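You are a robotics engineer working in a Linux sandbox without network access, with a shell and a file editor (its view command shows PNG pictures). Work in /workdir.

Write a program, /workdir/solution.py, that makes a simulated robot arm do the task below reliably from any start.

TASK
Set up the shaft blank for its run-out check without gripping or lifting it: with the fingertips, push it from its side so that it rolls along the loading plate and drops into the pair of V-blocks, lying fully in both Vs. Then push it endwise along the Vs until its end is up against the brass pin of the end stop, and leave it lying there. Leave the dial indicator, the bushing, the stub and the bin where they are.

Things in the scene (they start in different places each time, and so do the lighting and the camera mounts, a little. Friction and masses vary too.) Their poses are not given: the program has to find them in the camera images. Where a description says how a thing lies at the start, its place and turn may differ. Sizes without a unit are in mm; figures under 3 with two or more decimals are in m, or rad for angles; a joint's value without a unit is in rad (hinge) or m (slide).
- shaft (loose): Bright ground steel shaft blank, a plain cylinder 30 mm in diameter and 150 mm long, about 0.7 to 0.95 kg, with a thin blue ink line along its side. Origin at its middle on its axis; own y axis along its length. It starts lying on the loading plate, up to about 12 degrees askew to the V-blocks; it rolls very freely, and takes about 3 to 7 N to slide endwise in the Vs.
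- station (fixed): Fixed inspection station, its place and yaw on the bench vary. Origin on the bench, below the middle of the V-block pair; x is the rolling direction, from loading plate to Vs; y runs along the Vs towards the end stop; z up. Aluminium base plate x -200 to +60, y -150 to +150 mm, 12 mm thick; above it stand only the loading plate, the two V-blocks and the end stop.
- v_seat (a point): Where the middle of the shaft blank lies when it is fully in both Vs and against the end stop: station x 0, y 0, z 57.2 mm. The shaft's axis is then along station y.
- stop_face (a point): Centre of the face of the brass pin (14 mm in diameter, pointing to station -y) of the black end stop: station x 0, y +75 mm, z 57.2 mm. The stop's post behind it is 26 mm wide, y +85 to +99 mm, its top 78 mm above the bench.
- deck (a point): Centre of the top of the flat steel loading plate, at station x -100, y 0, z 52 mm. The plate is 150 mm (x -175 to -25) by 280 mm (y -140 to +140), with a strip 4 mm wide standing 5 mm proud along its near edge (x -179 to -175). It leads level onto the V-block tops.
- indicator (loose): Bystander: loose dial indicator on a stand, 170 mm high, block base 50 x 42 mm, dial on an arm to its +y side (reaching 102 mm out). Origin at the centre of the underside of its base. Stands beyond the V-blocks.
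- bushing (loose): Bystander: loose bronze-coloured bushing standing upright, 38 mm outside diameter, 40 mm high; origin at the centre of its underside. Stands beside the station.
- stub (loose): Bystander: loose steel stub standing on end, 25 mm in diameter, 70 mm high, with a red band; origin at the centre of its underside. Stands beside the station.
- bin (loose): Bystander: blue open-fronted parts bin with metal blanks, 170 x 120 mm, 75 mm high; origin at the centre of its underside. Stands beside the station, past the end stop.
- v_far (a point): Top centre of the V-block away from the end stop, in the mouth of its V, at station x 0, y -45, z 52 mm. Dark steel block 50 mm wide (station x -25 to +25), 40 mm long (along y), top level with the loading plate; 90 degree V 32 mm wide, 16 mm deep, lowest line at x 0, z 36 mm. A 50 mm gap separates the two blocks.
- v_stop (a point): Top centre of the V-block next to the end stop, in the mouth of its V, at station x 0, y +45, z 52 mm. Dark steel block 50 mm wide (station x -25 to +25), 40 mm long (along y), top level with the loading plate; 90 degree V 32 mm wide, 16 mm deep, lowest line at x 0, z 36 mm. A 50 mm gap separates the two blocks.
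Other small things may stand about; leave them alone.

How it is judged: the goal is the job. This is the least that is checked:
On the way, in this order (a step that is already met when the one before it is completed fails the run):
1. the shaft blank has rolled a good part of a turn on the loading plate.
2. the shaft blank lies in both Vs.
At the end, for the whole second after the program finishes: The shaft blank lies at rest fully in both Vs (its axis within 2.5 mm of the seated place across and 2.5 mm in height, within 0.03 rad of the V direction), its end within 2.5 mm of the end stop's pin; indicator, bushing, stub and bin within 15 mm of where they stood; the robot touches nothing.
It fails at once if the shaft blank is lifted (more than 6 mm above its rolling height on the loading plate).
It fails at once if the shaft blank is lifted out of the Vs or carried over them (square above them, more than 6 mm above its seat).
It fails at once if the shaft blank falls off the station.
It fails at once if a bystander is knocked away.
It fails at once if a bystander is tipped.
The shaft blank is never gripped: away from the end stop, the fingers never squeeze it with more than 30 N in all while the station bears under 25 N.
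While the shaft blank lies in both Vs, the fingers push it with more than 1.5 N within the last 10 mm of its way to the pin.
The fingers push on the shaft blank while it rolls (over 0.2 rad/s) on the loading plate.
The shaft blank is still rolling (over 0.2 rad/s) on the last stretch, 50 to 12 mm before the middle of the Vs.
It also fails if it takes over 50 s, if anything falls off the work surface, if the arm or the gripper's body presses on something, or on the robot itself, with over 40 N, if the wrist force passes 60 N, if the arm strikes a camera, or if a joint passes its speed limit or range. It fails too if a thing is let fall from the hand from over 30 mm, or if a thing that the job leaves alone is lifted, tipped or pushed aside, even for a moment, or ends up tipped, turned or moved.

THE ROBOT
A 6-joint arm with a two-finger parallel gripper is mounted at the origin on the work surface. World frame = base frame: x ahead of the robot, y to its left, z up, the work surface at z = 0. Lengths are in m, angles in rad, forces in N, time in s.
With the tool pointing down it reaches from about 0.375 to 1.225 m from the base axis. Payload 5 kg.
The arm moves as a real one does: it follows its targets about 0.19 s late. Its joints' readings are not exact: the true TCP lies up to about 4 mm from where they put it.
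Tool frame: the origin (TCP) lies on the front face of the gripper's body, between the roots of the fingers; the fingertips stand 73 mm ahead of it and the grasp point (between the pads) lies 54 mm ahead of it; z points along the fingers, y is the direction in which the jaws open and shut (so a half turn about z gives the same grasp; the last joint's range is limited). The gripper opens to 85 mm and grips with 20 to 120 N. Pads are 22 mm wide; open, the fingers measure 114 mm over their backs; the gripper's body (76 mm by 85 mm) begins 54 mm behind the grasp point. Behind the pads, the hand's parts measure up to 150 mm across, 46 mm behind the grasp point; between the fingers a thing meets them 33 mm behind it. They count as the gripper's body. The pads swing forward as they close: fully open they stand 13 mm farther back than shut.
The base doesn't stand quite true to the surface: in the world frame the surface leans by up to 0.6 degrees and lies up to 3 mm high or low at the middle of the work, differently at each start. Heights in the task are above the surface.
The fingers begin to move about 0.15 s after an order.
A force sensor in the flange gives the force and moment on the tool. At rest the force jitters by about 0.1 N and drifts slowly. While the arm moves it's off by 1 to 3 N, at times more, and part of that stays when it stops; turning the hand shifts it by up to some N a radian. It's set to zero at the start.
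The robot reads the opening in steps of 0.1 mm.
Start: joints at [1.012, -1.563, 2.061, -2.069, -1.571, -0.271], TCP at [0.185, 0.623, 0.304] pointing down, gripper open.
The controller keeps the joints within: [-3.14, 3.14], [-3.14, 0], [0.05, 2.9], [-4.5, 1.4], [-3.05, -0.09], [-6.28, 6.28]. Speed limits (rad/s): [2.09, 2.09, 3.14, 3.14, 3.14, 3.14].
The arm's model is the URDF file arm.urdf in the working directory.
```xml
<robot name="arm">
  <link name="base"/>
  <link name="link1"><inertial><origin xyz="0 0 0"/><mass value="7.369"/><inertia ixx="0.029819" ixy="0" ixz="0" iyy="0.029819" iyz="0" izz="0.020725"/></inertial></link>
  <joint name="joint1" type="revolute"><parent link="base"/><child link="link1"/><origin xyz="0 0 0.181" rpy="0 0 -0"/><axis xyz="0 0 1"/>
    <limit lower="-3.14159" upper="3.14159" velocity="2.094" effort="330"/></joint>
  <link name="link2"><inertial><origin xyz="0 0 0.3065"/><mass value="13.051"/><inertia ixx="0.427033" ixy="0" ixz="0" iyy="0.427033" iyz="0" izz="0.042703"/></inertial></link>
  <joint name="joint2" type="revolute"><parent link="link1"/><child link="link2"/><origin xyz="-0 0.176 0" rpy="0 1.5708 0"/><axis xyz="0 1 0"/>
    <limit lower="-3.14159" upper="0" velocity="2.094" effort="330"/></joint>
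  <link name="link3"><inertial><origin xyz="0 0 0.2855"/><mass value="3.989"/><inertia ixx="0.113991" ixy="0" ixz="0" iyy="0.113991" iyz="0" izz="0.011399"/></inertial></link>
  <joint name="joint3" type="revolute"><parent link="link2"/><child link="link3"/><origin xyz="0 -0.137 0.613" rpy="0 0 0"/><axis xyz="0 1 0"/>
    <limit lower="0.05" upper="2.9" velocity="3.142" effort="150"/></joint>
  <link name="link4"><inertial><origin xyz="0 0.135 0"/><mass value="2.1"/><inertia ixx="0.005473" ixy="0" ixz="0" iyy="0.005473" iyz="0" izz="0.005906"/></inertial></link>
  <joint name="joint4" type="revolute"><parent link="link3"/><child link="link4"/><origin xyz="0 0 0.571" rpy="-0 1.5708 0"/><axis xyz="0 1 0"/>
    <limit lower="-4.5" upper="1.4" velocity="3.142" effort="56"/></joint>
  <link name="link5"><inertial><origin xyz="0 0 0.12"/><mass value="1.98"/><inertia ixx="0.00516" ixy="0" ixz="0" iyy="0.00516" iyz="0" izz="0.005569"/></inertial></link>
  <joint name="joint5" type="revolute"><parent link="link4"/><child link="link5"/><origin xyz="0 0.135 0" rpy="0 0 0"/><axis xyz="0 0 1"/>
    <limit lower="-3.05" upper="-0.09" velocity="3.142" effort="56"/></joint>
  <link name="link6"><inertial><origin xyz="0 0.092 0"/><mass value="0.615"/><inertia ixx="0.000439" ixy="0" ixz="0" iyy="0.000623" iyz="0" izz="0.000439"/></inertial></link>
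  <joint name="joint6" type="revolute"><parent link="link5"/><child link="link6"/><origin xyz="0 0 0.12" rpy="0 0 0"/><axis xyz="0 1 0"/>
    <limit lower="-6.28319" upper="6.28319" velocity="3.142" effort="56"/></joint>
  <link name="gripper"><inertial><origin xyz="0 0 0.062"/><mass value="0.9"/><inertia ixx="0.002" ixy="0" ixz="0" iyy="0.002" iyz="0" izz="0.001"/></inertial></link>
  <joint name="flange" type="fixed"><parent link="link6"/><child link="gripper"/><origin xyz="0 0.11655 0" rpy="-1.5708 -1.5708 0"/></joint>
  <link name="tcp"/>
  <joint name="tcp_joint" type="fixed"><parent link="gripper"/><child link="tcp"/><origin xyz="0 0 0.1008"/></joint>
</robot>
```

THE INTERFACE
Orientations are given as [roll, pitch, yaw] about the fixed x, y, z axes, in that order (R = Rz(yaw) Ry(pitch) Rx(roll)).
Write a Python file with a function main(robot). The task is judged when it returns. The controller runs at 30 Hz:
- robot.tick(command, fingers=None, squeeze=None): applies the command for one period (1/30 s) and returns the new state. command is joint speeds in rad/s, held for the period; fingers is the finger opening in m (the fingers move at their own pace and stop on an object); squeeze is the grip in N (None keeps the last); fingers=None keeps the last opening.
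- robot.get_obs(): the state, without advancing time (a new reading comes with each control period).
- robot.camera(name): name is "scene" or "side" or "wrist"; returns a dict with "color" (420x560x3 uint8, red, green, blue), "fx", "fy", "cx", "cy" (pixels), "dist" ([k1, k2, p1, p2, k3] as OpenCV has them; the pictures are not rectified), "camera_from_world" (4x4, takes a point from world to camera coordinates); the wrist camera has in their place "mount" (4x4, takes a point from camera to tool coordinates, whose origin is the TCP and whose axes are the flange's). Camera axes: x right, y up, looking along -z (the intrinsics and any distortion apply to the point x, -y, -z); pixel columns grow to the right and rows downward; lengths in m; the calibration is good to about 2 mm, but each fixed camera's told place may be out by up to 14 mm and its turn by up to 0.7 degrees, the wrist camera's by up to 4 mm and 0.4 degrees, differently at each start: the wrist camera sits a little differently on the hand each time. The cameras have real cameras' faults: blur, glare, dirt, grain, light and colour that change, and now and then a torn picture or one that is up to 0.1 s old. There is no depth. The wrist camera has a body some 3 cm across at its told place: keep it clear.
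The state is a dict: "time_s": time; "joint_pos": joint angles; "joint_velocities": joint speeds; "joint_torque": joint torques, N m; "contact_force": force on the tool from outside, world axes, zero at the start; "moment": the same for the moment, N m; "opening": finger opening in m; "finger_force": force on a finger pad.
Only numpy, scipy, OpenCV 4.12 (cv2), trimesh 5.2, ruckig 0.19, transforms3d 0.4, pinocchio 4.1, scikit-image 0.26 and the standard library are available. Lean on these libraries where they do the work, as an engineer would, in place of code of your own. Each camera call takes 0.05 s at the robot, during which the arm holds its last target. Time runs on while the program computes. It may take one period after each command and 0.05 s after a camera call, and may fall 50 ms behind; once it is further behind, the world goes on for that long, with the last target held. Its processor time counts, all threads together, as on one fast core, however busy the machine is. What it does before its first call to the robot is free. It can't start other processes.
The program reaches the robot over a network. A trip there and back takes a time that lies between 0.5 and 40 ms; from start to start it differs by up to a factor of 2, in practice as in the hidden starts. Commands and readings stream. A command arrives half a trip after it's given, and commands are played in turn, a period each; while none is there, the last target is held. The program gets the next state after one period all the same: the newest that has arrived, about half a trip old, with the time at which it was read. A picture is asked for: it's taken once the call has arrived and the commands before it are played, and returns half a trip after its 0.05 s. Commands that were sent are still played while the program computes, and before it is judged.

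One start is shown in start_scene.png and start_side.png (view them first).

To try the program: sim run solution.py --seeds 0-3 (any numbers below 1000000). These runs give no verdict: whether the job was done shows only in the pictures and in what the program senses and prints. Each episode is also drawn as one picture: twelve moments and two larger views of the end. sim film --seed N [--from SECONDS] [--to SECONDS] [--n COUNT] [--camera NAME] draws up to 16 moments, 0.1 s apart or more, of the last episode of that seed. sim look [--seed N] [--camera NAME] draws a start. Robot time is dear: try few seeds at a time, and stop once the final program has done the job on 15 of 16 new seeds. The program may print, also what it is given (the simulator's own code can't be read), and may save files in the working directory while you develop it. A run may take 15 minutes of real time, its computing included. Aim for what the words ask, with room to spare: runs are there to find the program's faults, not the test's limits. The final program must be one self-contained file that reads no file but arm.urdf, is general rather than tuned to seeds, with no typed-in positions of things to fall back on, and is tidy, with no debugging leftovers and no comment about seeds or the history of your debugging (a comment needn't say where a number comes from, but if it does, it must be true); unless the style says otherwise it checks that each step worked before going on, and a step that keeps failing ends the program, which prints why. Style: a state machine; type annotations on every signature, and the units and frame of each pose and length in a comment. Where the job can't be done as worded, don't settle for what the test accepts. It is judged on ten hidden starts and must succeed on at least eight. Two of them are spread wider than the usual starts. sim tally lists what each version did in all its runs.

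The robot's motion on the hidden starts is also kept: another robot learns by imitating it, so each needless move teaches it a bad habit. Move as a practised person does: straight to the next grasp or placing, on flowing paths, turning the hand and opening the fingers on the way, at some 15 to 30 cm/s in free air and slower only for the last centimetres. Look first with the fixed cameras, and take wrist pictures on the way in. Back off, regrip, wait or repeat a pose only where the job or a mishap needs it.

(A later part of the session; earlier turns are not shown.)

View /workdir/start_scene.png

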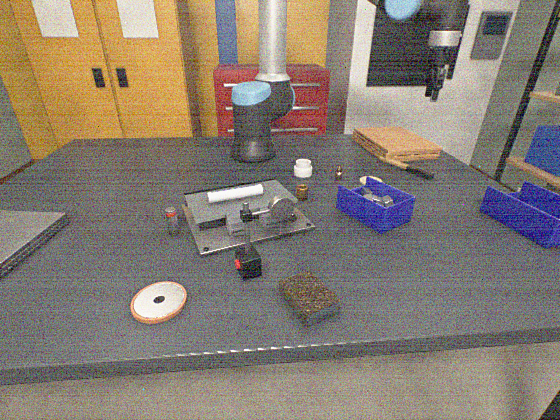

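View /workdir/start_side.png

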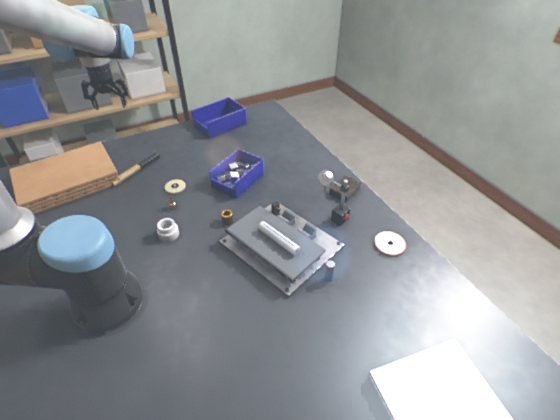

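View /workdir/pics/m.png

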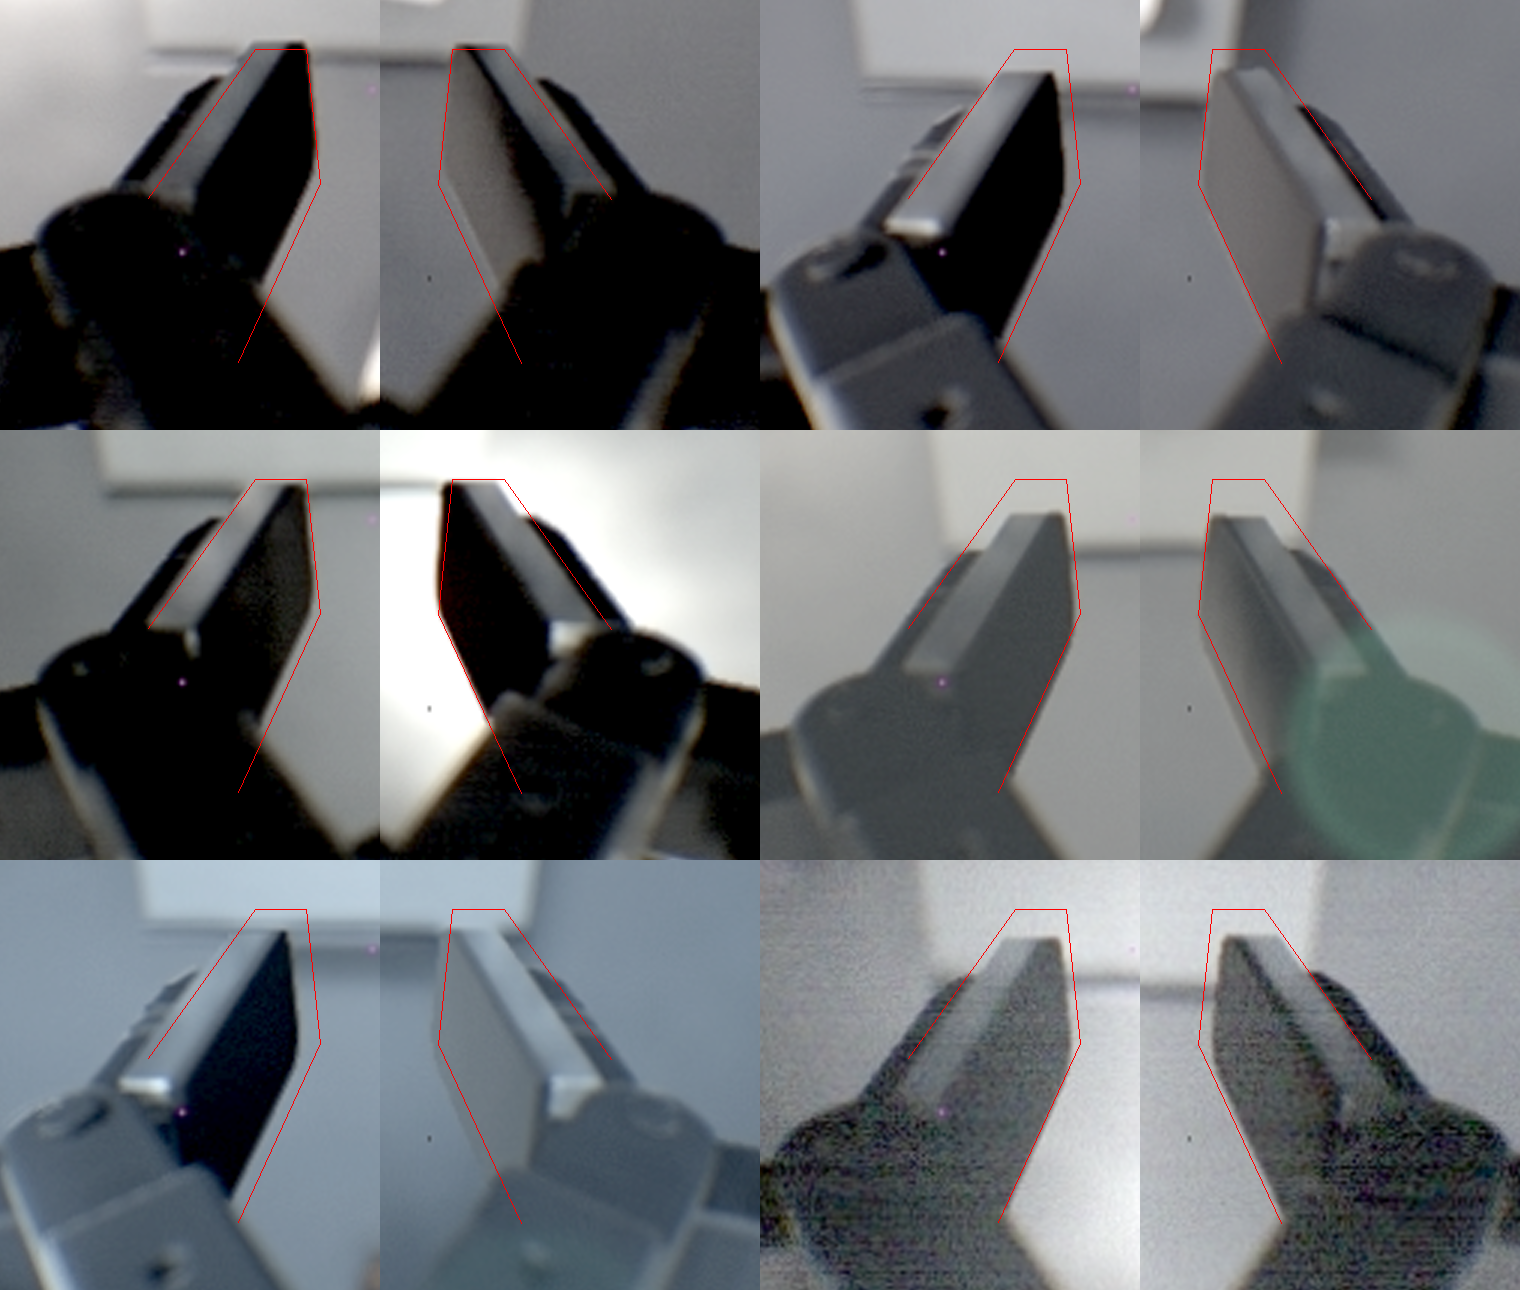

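```bash
cd /workdir; cat > solution.py <<'E'
"""Roll a shaft blank into a pair of V-blocks and slide it up to the end stop.

The fixed cameras give the station's rough place, and one wrist picture on the way
in gives the station and the shaft exactly. A pushed shaft keeps its skew and drifts
sideways as it rolls, so one that would miss the Vs is first turned square between
the tips of the wide-open fingers. The shaft is never gripped.

Units are m, rad, N and s unless a comment says otherwise. Frames:
  world    the robot's base frame
  station  origin on the bench below the middle of the Vs, x the rolling direction,
           y along the Vs towards the end stop, z up
  tool     origin at the TCP, z along the fingers, y the way the jaws open
A "hand pose" is [x, y, z, yaw] of the TCP with the fingers pointing down; yaw is
the heading of the tool's x axis, which is the side the wrist camera is on.
"""
from __future__ import annotations

from dataclasses import dataclass
from enum import Enum, auto
from typing import Any, Callable, Sequence

import cv2
import numpy as np
import pinocchio as pin
from scipy.ndimage import gaussian_filter1d
from scipy.optimize import least_squares

Array = np.ndarray

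# Station and shaft: m, station frame.
RADIUS = 0.015
HALF_LENGTH = 0.075
ROLL_Z = 0.067  # the shaft's axis on the loading plate
SEAT_Z = 0.0572  # the shaft's axis in the Vs
STATION_MIDDLE = (-0.062, -0.005)  # x, y that the wrist picture is centred on
LANDING_Y = (-0.038, -0.012)  # where the shaft's middle may reach the Vs
RELEASE_X = -0.009  # the shaft's middle is over the V's edge here and drops by itself

# Hand: m, tool frame.
OPEN = 0.085
TIP_OPEN = 0.060  # TCP to fingertips, jaws open
TIP_SHUT = 0.073  # TCP to fingertips, jaws shut
PAD_HALF_WIDTH = 0.011
PAD_THICKNESS = 0.0075

# Heights of the TCP: m, station frame.
LOOK_Z = 0.305
ROLL_PUSH_Z = 0.0605 + TIP_OPEN  # tips below the shaft's axis and above the strip
END_PUSH_Z = 0.054 + TIP_SHUT  # tips just below the seated shaft's axis
CLEAR_Z = 0.100 + TIP_SHUT  # tips clear of the shaft and the end stop
FINAL_Z = 0.220

# Angle from the shaft's axis to the line of the jaws with a fingertip on either
# side of the shaft: rad. Both tips touch it at TOUCHING; at STRADDLE it lies loose.
TOUCHING = float(np.arctan2(PAD_HALF_WIDTH, OPEN / 2)
                 + np.arcsin(RADIUS / np.hypot(PAD_HALF_WIDTH, OPEN / 2)))
STRADDLE = np.radians(47)
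SQUARE_ENOUGH = np.radians(5)  # skew that the Vs take out gently

# Motion: speeds in m/s, turn rates in rad/s.
PERIOD = 1 / 30  # s
TRAVEL, NEAR, ROLL, SLIDE, CREEP = 0.28, 0.16, 0.065, 0.04, 0.008
TURN, TWIST = 1.3, 0.5
BLEND_TICKS = 11  # corners and changes of speed are rounded over this many periods
LAG_TICKS = 6  # the arm follows its target this much later
INNER_REACH = 0.42  # m from the base axis that the approach keeps outside of
BUMP_FORCE = 18.0  # N, change of force that stops any move
PIN_FORCE = 6.0  # N above the sliding force that means the shaft is on the pin
MAX_TRIES = 3
TIME_LIMIT = 42.0  # s, no step is begun later than this

# Straight edges for the cameras, each along x or y of its thing's frame:
# x0, y0, x1, y1, z, written in mm. Seen from above, the brighter side is on the left.
STATION_OUTLINE = np.array([
    (60, -150, 60, 150, 12), (60, 150, -200, 150, 12),  # base plate
    (-200, 150, -200, -150, 12), (-200, -150, 60, -150, 12),
    (-25, -140, -25, 140, 52), (-25, 140, -177, 140, 52),  # loading plate
    (-177, 140, -177, -140, 52), (-177, -140, -25, -140, 52)]) / 1000
STATION_EDGES = np.array([
    (60, -145, 60, 145, 12), (55, 150, -15, 150, 12), (-15, -150, 55, -150, 12),  # base plate
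    (-25, -70, -25, -135, 52), (-25, 20, -25, -20, 52), (-25, 135, -25, 105, 52),  # loading plate
    (-30, 140, -170, 140, 52), (-170, -140, -30, -140, 52),
    (25, -28, 25, -62, 52), (25, 62, 25, 28, 52),  # V-blocks
    (-174, 130, -174, -130, 52)]) / 1000  # strip
SHAFT_EDGES = np.array([
    (16, -72, 16, 72, 0), (-16, 72, -16, -72, 0),  # sides
    (8, 76, -8, 76, 12), (-8, -76, 8, -76, 12)]) / 1000  # tops of the ends


class Failure(Exception):
    """A step did not work; the message says why."""


# ---------------------------------------------------------------- geometry

def planar(x: float, y: float, z: float, yaw: float) -> Array:
    """4x4 pose at x, y, z (m), turned by yaw (rad) about z."""
    return pin.SE3(pin.rpy.rpyToMatrix(0.0, 0.0, yaw), np.array([x, y, z], float)).homogeneous


def yaw_of(pose: Array) -> float:
    """Heading (rad) of a 4x4 pose's x axis."""
    return float(np.arctan2(pose[1, 0], pose[0, 0]))


def fan(half_angle: float, step: float) -> Array:
    """Angles (rad) from -half_angle to half_angle; both arguments are in degrees."""
    return np.radians(np.arange(-half_angle, half_angle + step / 2, step))


@dataclass
class Shaft:
    """The shaft's middle (m) and its skew to the Vs (rad), station frame."""
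    x: float
    y: float
    skew: float

    def y_at(self, x: float) -> float:
        """Station y (m) of its middle once it has rolled to station x (m)."""
        return self.y + (x - self.x) * np.tan(self.skew)

    def seated(self) -> bool:
        return abs(self.x) < 0.006 and abs(self.skew) < np.radians(3)

    def best_skew(self) -> float:
        """The least skew (rad) that rolls it well inside LANDING_Y."""
        aim = np.clip(self.y, LANDING_Y[0] + 0.006, LANDING_Y[1] - 0.006)
        return float(np.clip(np.arctan2(aim - self.y, abs(self.x)), -0.15, 0.15))

    def turn_needed(self, slack: float = 0.0) -> int:
        """+1 or -1 if it must be turned left or right before it is rolled, else 0.

        slack (m) widens LANDING_Y.
        """
        lands = LANDING_Y[0] - slack <= self.y_at(0.0) <= LANDING_Y[1] + slack
        if lands and abs(self.skew) <= abs(self.best_skew()) + SQUARE_ENOUGH:
            return 0
        return 1 if self.best_skew() > self.skew else -1


# ---------------------------------------------------------------- vision

class View:
    """An undistorted grey picture and the projection from world points into it."""

    def __init__(self, shot: dict[str, Any], camera_from_world: Array) -> None:
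        lens = np.array([[shot["fx"], 0, shot["cx"]], [0, shot["fy"], shot["cy"]], [0, 0, 1.0]])
        grey = cv2.medianBlur(cv2.cvtColor(shot["color"], cv2.COLOR_RGB2GRAY), 3)
        maps = cv2.initUndistortRectifyMap(lens, np.asarray(shot["dist"], float), None, lens,
                                           grey.shape[::-1], cv2.CV_32FC1)
        self.grey = cv2.remap(grey.astype(np.float32), *maps, cv2.INTER_LINEAR,
                              borderMode=cv2.BORDER_REPLICATE)
        self.log = np.log(self.grey + 12)
        self.valid = np.zeros_like(self.grey)  # 1 where the scene can be seen
        self.valid[5:-5, 5:-5] = 1
        self.projection = lens @ np.diag([1.0, -1.0, -1.0]) @ camera_from_world[:3]

    def project(self, frame: Array, points: Array) -> Array:
        """Pixels of points (m) given in frame (4x4, world)."""
        matrix = self.projection @ frame
        rays = points @ matrix[:, :3].T + matrix[:, 3]
        return rays[..., :2] / rays[..., 2:]

    def mask_hand(self, tool: Array, opening: float) -> None:
        """Leave out what the fingers hide; tool is 4x4 in the world, opening in m."""
        jaw = opening / 2
        tip = np.interp(opening, (0, OPEN), (TIP_SHUT, TIP_OPEN))
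        boxes = [((-0.013, 0.013), (jaw - 0.002, jaw + 0.012), (0.0, tip + 0.002)),  # pad
                 ((-0.018, 0.018), (jaw - 0.008, jaw + 0.035), (-0.02, tip - 0.030)),  # links
                 ((-0.018, 0.018), (0.0, 0.07), (-0.03, 0.0))]  # body; m, tool frame
        for box in boxes:
            corners = np.array(np.meshgrid(*box)).reshape(3, -1).T
            for side in (1, -1):
                pixels = self.project(tool, corners * (1, side, 1)).astype(np.int32)
                cv2.fillConvexPoly(self.valid, cv2.convexHull(pixels), 0)

    def plan(self, frame: Array, z: float, half: int, step: float) -> tuple[Array, Array]:
        """Log brightness and validity on the plane at z (m) in frame, step m a cell."""
        grid = np.array([[step, 0, -step * half], [0, step, -step * half], [0, 0, z], [0, 0, 1]])
        warp = self.projection @ frame @ grid
        size = (2 * half + 1, 2 * half + 1)
        flags = cv2.INTER_LINEAR | cv2.WARP_INVERSE_MAP
        return (cv2.warpPerspective(self.log, warp, size, flags=flags),
                cv2.warpPerspective(self.valid, warp, size, flags=flags) > 0.99)


def sample(image: Array, pixels: Array) -> Array:
    """The image's values at an array of (column, row) positions."""
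    flat = pixels.reshape(len(pixels), -1, 2).astype(np.float32)
    return cv2.remap(image, flat, None, cv2.INTER_LINEAR).reshape(pixels.shape[:-1])


def match(view: View, guess: Array, edges: Array, span: tuple[float, float], step: float,
          yaws: Array, faint: float, signed: bool = True) -> tuple[float, Array]:
    """Slide and turn a set of edges about guess (4x4, world) to where they fit best.

    The search covers +-span (m) along x and y in cells of step (m). An edge whose
    log-brightness gradient is well under faint counts little. Returns the score
    (up to 1) and the pose (4x4, world).
    """
    nx, ny = int(span[0] / step), int(span[1] / step)
    half = max(nx, ny) + int(np.abs(edges[:, :4]).max() / step) + 3
    cells = np.round(edges[:, :4] / step).astype(int) + half - (nx, ny, nx, ny)
    lengths = np.abs(cells[:, 2:] - cells[:, :2]).sum(axis=1)
    weights = np.sqrt(lengths) / np.sqrt(lengths).sum()
    best = (-np.inf, guess)
    for yaw in yaws:
        frame = guess @ planar(0, 0, 0, yaw)
        sums = {}
        for z in np.unique(edges[:, 4]):
            image, valid = view.plan(frame, z, half, step)
            gx, gy = cv2.Sobel(image, -1, 1, 0), cv2.Sobel(image, -1, 0, 1)
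            scale = cv2.erode(valid.astype(np.uint8), None) / np.sqrt(gx**2 + gy**2 + faint**2)
            sums[z] = (-np.cumsum(gx * scale, axis=0), np.cumsum(gy * scale, axis=1))
        score = np.zeros((2 * ny + 1, 2 * nx + 1))
        for (x0, y0, x1, y1), z, length, weight in zip(cells, edges[:, 4], lengths, weights):
            total = sums[z][int(x0 != x1)]
            mean = (total[y1:y1 + 2 * ny + 1, x1:x1 + 2 * nx + 1]
                    - total[y0:y0 + 2 * ny + 1, x0:x0 + 2 * nx + 1]) / length
            score += weight * (mean if signed else np.abs(mean))
        _, top, _, (column, row) = cv2.minMaxLoc(score)
        if top > best[0]:
            best = (top, frame @ planar((column - nx) * step, (row - ny) * step, 0, 0))
    return best


def survey_station(views: Sequence[View]) -> tuple[float, list[Array]]:
    """Search the bench ahead of the robot for the station in the fixed cameras.

    Returns a score and the station's pose (4x4, world) as each camera has it.
    """
    results = []
    for view in views:
        _, guess = match(view, planar(0.75, 0, 0, 0), STATION_OUTLINE, (0.4, 0.4), 0.005,
                         fan(90, 3), 0.3, signed=False)
        fits = [match(other, guess, STATION_OUTLINE, (0.04, 0.04), 0.004, fan(3, 1), 0.3,
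                      signed=False) for other in views]
        results.append((float(np.mean([fit[0] for fit in fits])), [fit[1] for fit in fits]))
    return max(results, key=lambda result: result[0])


def fit_station(view: View, guess: Array) -> tuple[float, Array]:
    """Fit the station's edges in a wrist picture, from a guess (4x4, world).

    Returns the share of the visible edges that fit and the pose (4x4, world).
    """
    _, start = match(view, guess, STATION_EDGES, (0.045, 0.045), 0.003, fan(6, 1.5), 0.2)
    pieces = []  # the edges cut into short pieces; m, station frame
    for x0, y0, x1, y1, z in STATION_EDGES:
        cuts = np.linspace((x0, y0, z), (x1, y1, z), round(np.hypot(x1 - x0, y1 - y0) / 0.016) + 1)
        pieces += [np.linspace(a, b, 11) for a, b in zip(cuts, cuts[1:])]
    pieces = np.array(pieces)
    light = (view.grey / 255) ** 2.2  # a blurred edge is symmetric in linear light

    def pose(shift: Array) -> Array:
        return start @ pin.SE3(pin.exp3(shift[3:]), shift[:3]).homogeneous

    def misses(shift: Array) -> Array:
        return np.sum((view.project(pose(shift), pieces[:, 5]) - found) * normals, axis=1)

    shift = np.zeros(6)
    for reach in (6, 4, 3):  # pixels searched to either side of an edge
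        pixels = view.project(pose(shift), pieces)
        normals = (pixels[:, -1] - pixels[:, 0])[:, ::-1] * (1, -1)
        normals /= np.linalg.norm(normals, axis=1, keepdims=True)
        offsets = np.arange(-reach - 4, reach + 4.1, 0.25)
        probes = pixels[:, :, None] + offsets[:, None] * normals[:, None, None]
        visible = sample(view.valid, probes).min(axis=(1, 2)) > 0.99
        slope = np.abs(gaussian_filter1d(sample(light, probes).mean(axis=1), 6, order=1))
        peaks = ((slope > np.roll(slope, 1, 1)) & (slope >= np.roll(slope, -1, 1))
                 & (np.abs(offsets) <= reach))
        found = pixels[:, 5] + offsets[np.argmax(slope * peaks, axis=1), None] * normals
        usable = visible & peaks.any(axis=1)
        for _ in range(2):
            weights = usable / np.sqrt(1 + (3 * misses(shift) / reach) ** 2)
            shift = least_squares(
                lambda s: np.r_[weights * misses(s), s[:3] / 0.02, s[3:] / (0.004, 0.004, 0.1)],
                shift, method="lm").x
    fitting = usable & (np.abs(misses(shift)) < 1.5)
    return fitting.sum() / max(visible.sum(), len(pieces) / 2), pose(shift)


def find_shaft(view: View, station: Array, guess: Shaft, z: float, span: tuple[float, float],
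               turn: float) -> tuple[float, Shaft]:
    """Look for the shaft with its axis at station height z (m); returns a score too.

    The search covers +-span (m) in x and y and +-turn (degrees) about the guess.
    """
    pose = station @ planar(guess.x, guess.y, z, guess.skew)
    _, pose = match(view, pose, SHAFT_EDGES, span, 0.003, fan(turn, 2), 0.5)
    score, pose = match(view, pose, SHAFT_EDGES, (0.004, 0.004), 0.001, fan(1.5, 0.5), 0.3)
    local = np.linalg.solve(station, pose)
    return score, Shaft(local[0, 3], local[1, 3], yaw_of(local))


def true_mount(shots: Sequence[dict[str, Any]], opening: float) -> Array:
    """The wrist camera's mount (4x4, tool frame), shifted so that the pads' outlines fit."""
    mount = shots[0]["mount"]
    views = [View(shot, np.linalg.inv(mount)) for shot in shots]
    x, y, z = PAD_HALF_WIDTH, opening / 2, TIP_OPEN
    lines = np.array([[(x, y + 0.001, z), (x, y + 0.006, z)],  # m, tool frame
                      [(x - 0.003, y, z), (0.003 - x, y, z)],
                      [(-x, y, z - 0.003), (-x, y, z - 0.020)],
                      [(x, y, z - 0.003), (x, y, z - 0.030)]])
    lines = np.concatenate([lines, lines * (1, -1, 1)])
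    points = np.linspace(lines[:, 0], lines[:, 1], 8, axis=1)
    along = np.diff(views[0].project(np.eye(4), lines), axis=1)
    normals = along[..., ::-1] * (1, -1) / np.linalg.norm(along, axis=2, keepdims=True)
    images = [cv2.GaussianBlur(view.grey, (0, 0), 1.0) for view in views]
    shift = np.zeros(3)
    for reach, count in ((0.005, 13), (0.001, 9)):
        axis = np.linspace(-reach, reach, count)
        trials = shift + np.array(np.meshgrid(axis, axis, axis)).reshape(3, -1).T
        pixels = views[0].project(np.eye(4), points - trials[:, None, None])
        score = -np.sum((trials / 0.004) ** 2, axis=1)
        for image in images:
            contrast = sample(image, pixels + normals) - sample(image, pixels - normals)
            score += np.sqrt(np.abs(contrast.mean(axis=2))).sum(axis=1) / len(images)
        shift = trials[np.argmax(score)]
    return planar(*shift, 0) @ mount


# ---------------------------------------------------------------- motion

@dataclass
class Leg:
    """A straight move to a hand pose, no faster than speed (m/s) and turn (rad/s)."""
    pose: Array
    speed: float
    turn: float = TURN


class Arm:
    """Moves the downward-pointing hand along smooth paths given in the world frame."""

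    def __init__(self, robot: Any) -> None:
        self.robot = robot
        self.model = pin.buildModelFromUrdf("arm.urdf")
        self.data = self.model.createData()
        self.tcp = self.model.getFrameId("tcp")
        self.state = robot.get_obs()
        self.joints = np.array(self.state["joint_pos"])  # the controller's target
        self.target = self.hand()  # the same as a hand pose, world
        self.fingers = OPEN

    def forward(self, joints: Array) -> pin.SE3:
        pin.framesForwardKinematics(self.model, self.data, joints)
        return self.data.oMf[self.tcp]

    def tool(self) -> Array:
        """The measured tool pose (4x4, world)."""
        return self.forward(np.asarray(self.state["joint_pos"])).homogeneous

    def hand(self) -> Array:
        """The measured hand pose (world)."""
        tool = self.tool()
        return np.r_[tool[:3, 3], yaw_of(tool)]

    def force(self) -> Array:
        """The force on the tool (N, world axes)."""
        return np.array(self.state["contact_force"])

    def step(self, pose: Array) -> None:
        """Make a hand pose (world) the target within one period."""
        goal = pin.SE3(planar(*pose) @ np.diag([1.0, -1.0, -1.0, 1.0]))
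        joints = self.joints.copy()
        for _ in range(3):
            error = pin.log6(self.forward(joints).actInv(goal)).vector
            jacobian = pin.computeFrameJacobian(self.model, self.data, joints, self.tcp)
            joints += np.linalg.solve(jacobian, error)
        speeds = (joints - self.joints) / PERIOD
        if (np.any(joints < self.model.lowerPositionLimit + 0.02)
                or np.any(joints > self.model.upperPositionLimit - 0.02)
                or np.any(np.abs(speeds) > 0.9 * self.model.velocityLimit)):
            raise Failure("the path is out of the arm's reach")
        self.state = self.robot.tick(speeds, fingers=self.fingers, squeeze=20.0)
        self.joints, self.target = joints, np.array(pose)

    def path(self, legs: Sequence[Leg]) -> Array:
        """Hand poses (world), one a period, along the legs with their corners rounded."""
        corners = np.array([self.target] + [leg.pose for leg in legs])
        times = np.cumsum([0.0] + [
            max(np.linalg.norm(move[:3]) / leg.speed, abs(move[3]) / leg.turn, 1e-3)
            for move, leg in zip(np.diff(corners, axis=0), legs)])
        ticks = np.arange(2 - BLEND_TICKS, times[-1] / PERIOD + BLEND_TICKS) * PERIOD
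        window = np.hanning(BLEND_TICKS + 2)[1:-1]
        return np.column_stack([
            np.convolve(np.interp(ticks, times, values), window / window.sum(), "valid")
            for values in corners.T])

    def follow(self, legs: Sequence[Leg], settle: int = 0,
               watch: Callable[[], bool] | None = None) -> bool:
        """Move along the legs, then give the arm settle periods to catch up.

        watch is called every period; the move ends early, returning True, when it
        does. Bumping into something ends the move with a Failure.
        """
        poses = self.path(legs)
        resting = self.force()
        for pose in [*poses, *[poses[-1]] * settle]:
            self.step(pose)
            if watch is not None and watch():
                return True
            if np.linalg.norm(self.force() - resting) > BUMP_FORCE:
                self.ease_off()
                raise Failure("the hand met something in its way")
            resting += 0.02 * (self.force() - resting)
        return False

    def ease_off(self) -> None:
        """Take back the part of the move that the arm has not yet made."""
        for pose in np.linspace(self.target, self.hand(), 3)[1:]:
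            self.step(pose)


# ---------------------------------------------------------------- the job

class State(Enum):
    SURVEY = auto()  # find the station with the fixed cameras
    LOOK = auto()  # go above it and measure it and the shaft with the wrist camera
    LOWER = auto()  # bring the fingertips down beside the shaft
    SQUARE = auto()  # turn a skewed shaft so that it will roll into both Vs
    ROLL = auto()  # push it along the loading plate until it drops in
    SLIDE = auto()  # push it endwise up to the pin
    LEAVE = auto()  # lift the hand away and check the result
    DONE = auto()


class Job:
    """The state machine: each step checks its own result and names the next state."""

    station: Array  # 4x4, world
    shaft: Shaft

    def __init__(self, robot: Any) -> None:
        self.robot = robot
        self.arm = Arm(robot)
        self.first_shot = robot.camera("wrist")
        self.mount: Array | None = None  # 4x4, tool frame
        self.sense = 0  # +1 or -1: a fingertip on either side, to turn the shaft that way

    def run(self) -> None:
        steps = {State.SURVEY: self.survey, State.LOOK: self.look, State.LOWER: self.lower,
                 State.SQUARE: self.square, State.ROLL: self.roll, State.SLIDE: self.slide,
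                 State.LEAVE: self.leave}
        tries = dict.fromkeys(steps, 0)
        state, reason = State.SURVEY, "it keeps having to be repeated"
        while state is not State.DONE:
            if tries[state] >= MAX_TRIES + (state is State.LOOK):
                print(f"Giving up at {state.name}: {reason}.")
                return
            if self.arm.state["time_s"] > TIME_LIMIT:
                print(f"Giving up at {state.name}: out of time.")
                return
            tries[state] += 1
            try:
                state = steps[state]()
            except Failure as failure:
                reason = str(failure)
                print(f"{state.name} failed: {reason}.")
                state = State.SURVEY if state is State.SURVEY else State.LOOK
        print("The shaft lies in both Vs, against the end stop.")

    def at(self, x: float, y: float, z: float, yaw: float) -> Array:
        """The world hand pose for one given in the station frame (m, rad)."""
        return np.r_[(self.station @ (x, y, z, 1))[:3], yaw_of(self.station) + yaw]

    def local(self, pose: Array) -> Array:
        """The station-frame hand pose for one given in the world frame."""
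        return np.r_[np.linalg.solve(self.station, np.r_[pose[:3], 1])[:3],
                     pose[3] - yaw_of(self.station)]

    def above(self, z: float) -> Array:
        """The world hand pose straight above the present one, at station height z (m)."""
        x, y, _, yaw = self.local(self.arm.target)
        return self.at(x, y, z, yaw)

    def stance(self, x: float, gap: float) -> Array:
        """The world hand pose that is gap (m) short of pushing the shaft at station x (m)."""
        skew = self.shaft.skew
        yaw = skew - self.sense * STRADDLE if self.sense else 0.0
        angle = abs(yaw - skew)
        lead = (OPEN / 2) * np.sin(angle) * (-1 if self.sense else 1)
        back = RADIUS + PAD_HALF_WIDTH * np.cos(angle) + lead + gap
        return self.at(x - back * np.cos(skew), self.shaft.y_at(x) - back * np.sin(skew),
                       ROLL_PUSH_Z, yaw)

    def wrist_view(self) -> View:
        """A wrist picture; the hand must be about at rest."""
        shot = self.robot.camera("wrist")
        self.arm.state = self.robot.get_obs()
        tool, opening = self.arm.tool(), self.arm.state["opening"]
        if self.mount is None:
            self.mount = true_mount([self.first_shot, shot], opening)
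        view = View(shot, np.linalg.inv(tool @ self.mount))
        view.mask_hand(tool, opening)
        return view

    def check_shaft(self, expected: Shaft, z: float, span: tuple[float, float], turn: float,
                    good: Callable[[Shaft], bool]) -> Shaft | None:
        """The shaft, if a wrist picture shows it lying well; arguments as for find_shaft."""
        for _ in range(2):
            score, shaft = find_shaft(self.wrist_view(), self.station, expected, z, span, turn)
            if score > 0.2 and good(shaft):
                return shaft
        return None

    def survey(self) -> State:
        shots = [self.robot.camera(name) for name in ("side", "scene")]
        views = [View(shot, shot["camera_from_world"]) for shot in shots]
        score, poses = survey_station(views)
        if score < 0.4:
            raise Failure("the fixed cameras do not show the station")
        self.station = planar(*np.mean([np.r_[pose[:3, 3], yaw_of(pose)] for pose in poses], 0))
        _, self.shaft = find_shaft(views[0], poses[0], Shaft(-0.1, -0.02, 0), ROLL_Z,
                                   (0.06, 0.05), 20)
        self.sense = self.shaft.turn_needed()
        return State.LOOK

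    def look(self) -> State:
        yaw = -self.sense * STRADDLE
        goal = self.at(STATION_MIDDLE[0] - 0.022 * np.cos(yaw),
                       STATION_MIDDLE[1] - 0.022 * np.sin(yaw), LOOK_Z, yaw)
        if self.local(self.arm.target)[2] < FINAL_Z:
            legs = [Leg(self.above(FINAL_Z), NEAR)]
        else:
            middle = (self.arm.target + goal) / 2
            middle[:2] *= max(1.0, INNER_REACH / np.linalg.norm(middle[:2]))
            legs = [Leg(middle, TRAVEL)]
        self.arm.follow(legs + [Leg(goal, TRAVEL)], settle=LAG_TICKS + 2, watch=self.open_when_clear)

        view = self.wrist_view()
        share, station = fit_station(view, self.station)
        if share < 0.5:
            raise Failure("the wrist picture does not show the station's edges")
        self.station = station
        rolling = find_shaft(view, station, Shaft(-0.09, -0.02, 0), ROLL_Z, (0.075, 0.05), 20)
        lying = find_shaft(view, station, Shaft(0, -0.03, 0), SEAT_Z, (0.003, 0.036), 0)
        score, self.shaft = max(rolling, lying, key=lambda found: found[0])
        if score < 0.4:
            raise Failure("the wrist picture does not show the shaft")
        if self.shaft.seated():
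            return State.SLIDE
        self.sense = (self.shaft.turn_needed() or self.sense) if self.shaft.x < -0.04 else 0
        return State.LOWER

    def open_when_clear(self) -> bool:
        if self.local(self.arm.hand())[2] > CLEAR_Z:
            self.arm.fingers = OPEN
        return False

    def shut_when_clear(self) -> bool:
        if self.local(self.arm.hand())[2] > ROLL_PUSH_Z + 0.015:
            self.arm.fingers = 0.0
        return False

    def lower(self) -> State:
        shaft = self.shaft
        if self.sense:
            goal = self.at(shaft.x, shaft.y, ROLL_PUSH_Z, shaft.skew - self.sense * STRADDLE)
        else:
            goal = self.stance(shaft.x, gap=0.008)
        self.arm.follow([Leg(goal + (0, 0, 0.05, 0), TRAVEL), Leg(goal + (0, 0, 0.02, 0), NEAR),
                         Leg(goal, ROLL)])
        return State.SQUARE if self.sense else State.ROLL

    def square(self) -> State:
        x, y, skew = self.shaft.x, self.shaft.y, self.shaft.best_skew()
        twisted = self.at(x, y, ROLL_PUSH_Z, skew - self.sense * TOUCHING)
        self.arm.follow([Leg(twisted, ROLL, TWIST)], settle=LAG_TICKS)
        shaft = self.check_shaft(Shaft(x, y, skew), ROLL_Z, (0.012, 0.003), 12,
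                                 lambda seen: not seen.turn_needed(slack=0.006))
        if shaft is None:
            raise Failure("the shaft is still askew")
        self.shaft = shaft
        return State.ROLL

    def roll(self) -> State:
        turned = self.stance(self.shaft.x + 0.015, gap=0.0)
        self.arm.follow([Leg(turned, ROLL), Leg(self.stance(RELEASE_X, gap=0.0), ROLL)],
                        settle=LAG_TICKS)
        shaft = self.check_shaft(Shaft(-0.01, self.shaft.y_at(0.0), 0), SEAT_Z, (0.021, 0.006), 6,
                                 Shaft.seated)
        if shaft is None:
            raise Failure("the shaft has not dropped into the Vs")
        self.shaft = shaft
        return State.SLIDE

    def slide(self) -> State:
        on_pin = -HALF_LENGTH - PAD_THICKNESS  # TCP y with the shaft on the pin; m, station
        touch = on_pin + self.shaft.y
        start = touch - 0.016
        rise = [Leg(self.above(CLEAR_Z), NEAR)] if self.local(self.arm.target)[2] < CLEAR_Z else []
        self.arm.follow(rise + [Leg(self.at(0, start, CLEAR_Z, 0), NEAR),
                                Leg(self.at(0, start, END_PUSH_Z, 0), NEAR)],
                        watch=self.shut_when_clear)
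        if self.arm.state["opening"] > 0.01:
            raise Failure("the fingers have not shut")

        pushes: list[float] = []  # N along the Vs, one a period

        def on_stop() -> bool:
            pushes.append(-self.arm.force() @ self.station[:3, 1])
            near = self.local(self.arm.hand())[1] > on_pin - 0.007
            return near and pushes[-1] > np.median(pushes[-20:]) + PIN_FORCE

        if not self.arm.follow([Leg(self.at(0, on_pin - 0.005, END_PUSH_Z, 0), SLIDE),
                                Leg(self.at(0, on_pin + 0.008, END_PUSH_Z, 0), CREEP)],
                               watch=on_stop):
            raise Failure("the shaft was not felt to meet the pin")
        self.arm.ease_off()
        return State.LEAVE

    def leave(self) -> State:
        y = self.local(self.arm.target)[1] - 0.008
        self.arm.follow([Leg(self.at(0, y, END_PUSH_Z + 0.002, 0), ROLL),
                         Leg(self.at(0, y, FINAL_Z, 0), NEAR)], settle=LAG_TICKS)
        if self.check_shaft(Shaft(0, -0.01, 0), SEAT_Z, (0.009, 0.018), 2,
                            lambda seen: seen.seated() and abs(seen.y) < 0.005) is None:
            raise Failure("the shaft is not seen lying against the pin")
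        return State.DONE


def main(robot: Any) -> None:
    cv2.setNumThreads(1)
    Job(robot).run()
E
cat > dev/t5.py <<'E'
import sys,pickle,glob,time;sys.path.insert(0,'.')
from solution import *
cv2.setNumThreads(1)
np.set_printoptions(precision=2,suppress=True,linewidth=170)
def S(r):return f'{r[0]:.2f} ({r[1].x*1e3:.1f},{r[1].y*1e3:.1f},{np.degrees(r[1].skew):.1f})'
O=[]
for f in sorted(glob.glob('data/c[12]*')):
  d=pickle.load(open(f,'rb'));t=time.time()
  vs=[View(d[n],d[n]['camera_from_world']) for n in('side','scene')];sc,P=survey_station(vs)
  G=planar(*np.mean([np.r_[p[:3,3],yaw_of(p)] for p in P],0))
  print(f,round(sc,2),[S(find_shaft(v,p,Shaft(-.1,-.02,0),ROLL_Z,(.06,.05),20)) for v,p in zip(vs,P)],round(time.time()-t,2))
  c,T=d['w'][0];t=time.time();M=true_mount([c,d['w'][1][0]],.0854);t1=time.time()-t
  print('  mount',(M-c['mount'])[:3,3]*1e3,[(true_mount([w[0]],.0854)-c['mount'])[:3,3]*1e3 for w in d['w'][:2]],round(t1,3))
  t=time.time();v=View(c,np.linalg.inv(T@M));v.mask_hand(T,.0854);sh,F=fit_station(v,G);t1=time.time()-t
  print('  st',round(sh,2),np.linalg.solve(G,F)[:3,3]*1e3,S(find_shaft(v,F,Shaft(-.09,-.02,0),ROLL_Z,(.075,.05),20)),S(find_shaft(v,F,Shaft(0,-.03,0),SEAT_Z,(.003,.036),0)),round(t1,3),round(time.time()-t,3))
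  if 'touch' in d:print('  TOUCH',(np.linalg.solve(F,d['F1']@np.r_[d['touch'],1])[2]-.112)*1e3)
  O.append((v.grey*(.5+.5*v.valid)+60*(1-v.valid)).astype('u1'))
cv2.imwrite('pics/m.png',np.vstack([np.hstack(O[i:i+3]) for i in (0,3)]))
E
python3 dev/t5.py
```

View /workdir/pics/m.png

```text
data/c1_1799222442_539.pkl 0.6 ['0.58 (-118.9,-35.0,-9.5)', '0.69 (-161.8,-36.5,-10.0)'] 0.57
  mount [-2.17  0.    1.58] [array([-2.25,  0.  ,  1.75]), array([-3.58, -0.58,  4.17])] 0.03
  st 0.47 [ 0.27 -0.01 -5.16] 0.96 (-122.7,-32.5,-10.0) 0.36 (1.0,-55.0,1.0) 0.029 0.064
data/c1_1799222442_604.pkl 0.61 ['0.57 (-118.0,-30.0,-9.0)', '0.51 (-107.4,-29.1,-9.5)'] 0.55
  mount [0.25 0.83 5.  ] [array([0.  , 0.58, 5.5 ]), array([0.5 , 1.08, 4.25])] 0.026
  st 0.95 [-10.75   4.88 -10.08] 0.96 (-116.7,-30.4,-8.0) 0.22 (4.0,-55.0,-1.0) 0.031 0.069
data/c1_1799222442_609.pkl 0.66 ['0.81 (-96.7,-32.6,-7.5)', '0.35 (-129.3,-42.4,-12.5)'] 0.61
  mount [-1.08  0.58  1.33] [array([-0.58,  0.58,  0.58]), array([-1.42,  0.58,  2.25])] 0.027
  st 0.94 [12.15  9.91 -5.21] 0.93 (-93.8,-32.6,-8.5) 0.27 (5.0,-55.0,0.5) 0.03 0.068
data/c1_1799222442_706.pkl 0.66 ['0.69 (-94.7,-24.0,-11.0)', '0.58 (-103.9,-19.3,-9.0)'] 0.58
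  mount [3.33 0.5  3.08] [array([3.58, 0.5 , 2.83]), array([3.25, 0.5 , 3.17])] 0.031
  st 0.91 [ -7.37 -12.64  -8.66] 0.96 (-94.5,-22.3,-10.0) 0.37 (5.0,-53.0,0.0) 0.033 0.07
data/c1_1799222449_604.pkl 0.76 ['0.78 (-105.3,-17.5,5.5)', '0.51 (-99.5,-14.9,5.0)'] 0.59
  mount [-0.5   1.42  5.25] [array([-0.58,  1.42,  4.92]), array([-0.25,  1.67,  5.75])] 0.029
  st 0.86 [13.98 -7.   -6.  ] 0.96 (-107.3,-17.8,7.0) 0.23 (3.9,-53.0,-1.5) 0.03 0.068
data/c1_1799222449_626.pkl 0.71 ['0.94 (-77.1,-21.6,-3.5)', '0.38 (-97.5,-43.3,-4.5)'] 0.59
  mount [ 1.33 -0.5   5.25] [array([ 0.83, -0.25,  5.25]), array([0.83, 0.  , 5.5 ])] 0.023
  st 0.92 [-5.11 -4.06 -4.69] 0.93 (-77.3,-24.9,-4.0) 0.25 (5.0,-52.0,0.0) 0.03 0.068
data/c2_539_65.pkl 0.6 ['0.58 (-118.9,-35.0,-9.5)', '0.69 (-161.8,-36.5,-10.0)'] 0.51
  mount [-2.25  0.    1.67] [array([-1.67, -0.25,  0.58]), array([-2.83,  0.  ,  2.83])] 0.026
  st 0.91 [-4.55 -0.39 -8.57] 0.94 (-118.8,-31.1,-9.0) 0.37 (6.0,-51.9,1.5) 0.026 0.056
  TOUCH 5.384057262905112
data/c2_626_-128.pkl 0.71 ['0.94 (-77.1,-21.6,-3.5)', '0.38 (-97.5,-43.3,-4.5)'] 0.46
  mount [-1.42 -0.5   3.58] [array([ 0.83, -0.25,  5.25]), array([-2.25, -0.58,  2.75])] 0.023
  st 0.67 [-6.32 -4.22 -2.31] 0.93 (-78.3,-24.8,-4.0) 0.29 (4.0,-51.0,-1.5) 0.028 0.063
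  TOUCH 1.6866479849963478
data/c2_706_-62.pkl 0.66 ['0.69 (-94.7,-24.0,-11.0)', '0.58 (-103.9,-19.3,-9.0)'] 0.48
  mount [3.33 0.5  3.33] [array([4.5 , 0.83, 1.33]), array([2.17, 0.25, 4.5 ])] 0.021
  st 0.87 [ -7.51 -12.65  -9.25] 0.95 (-94.5,-22.3,-10.0) 0.33 (6.0,-52.0,0.0) 0.026 0.06
  TOUCH 5.0164056600515705
```

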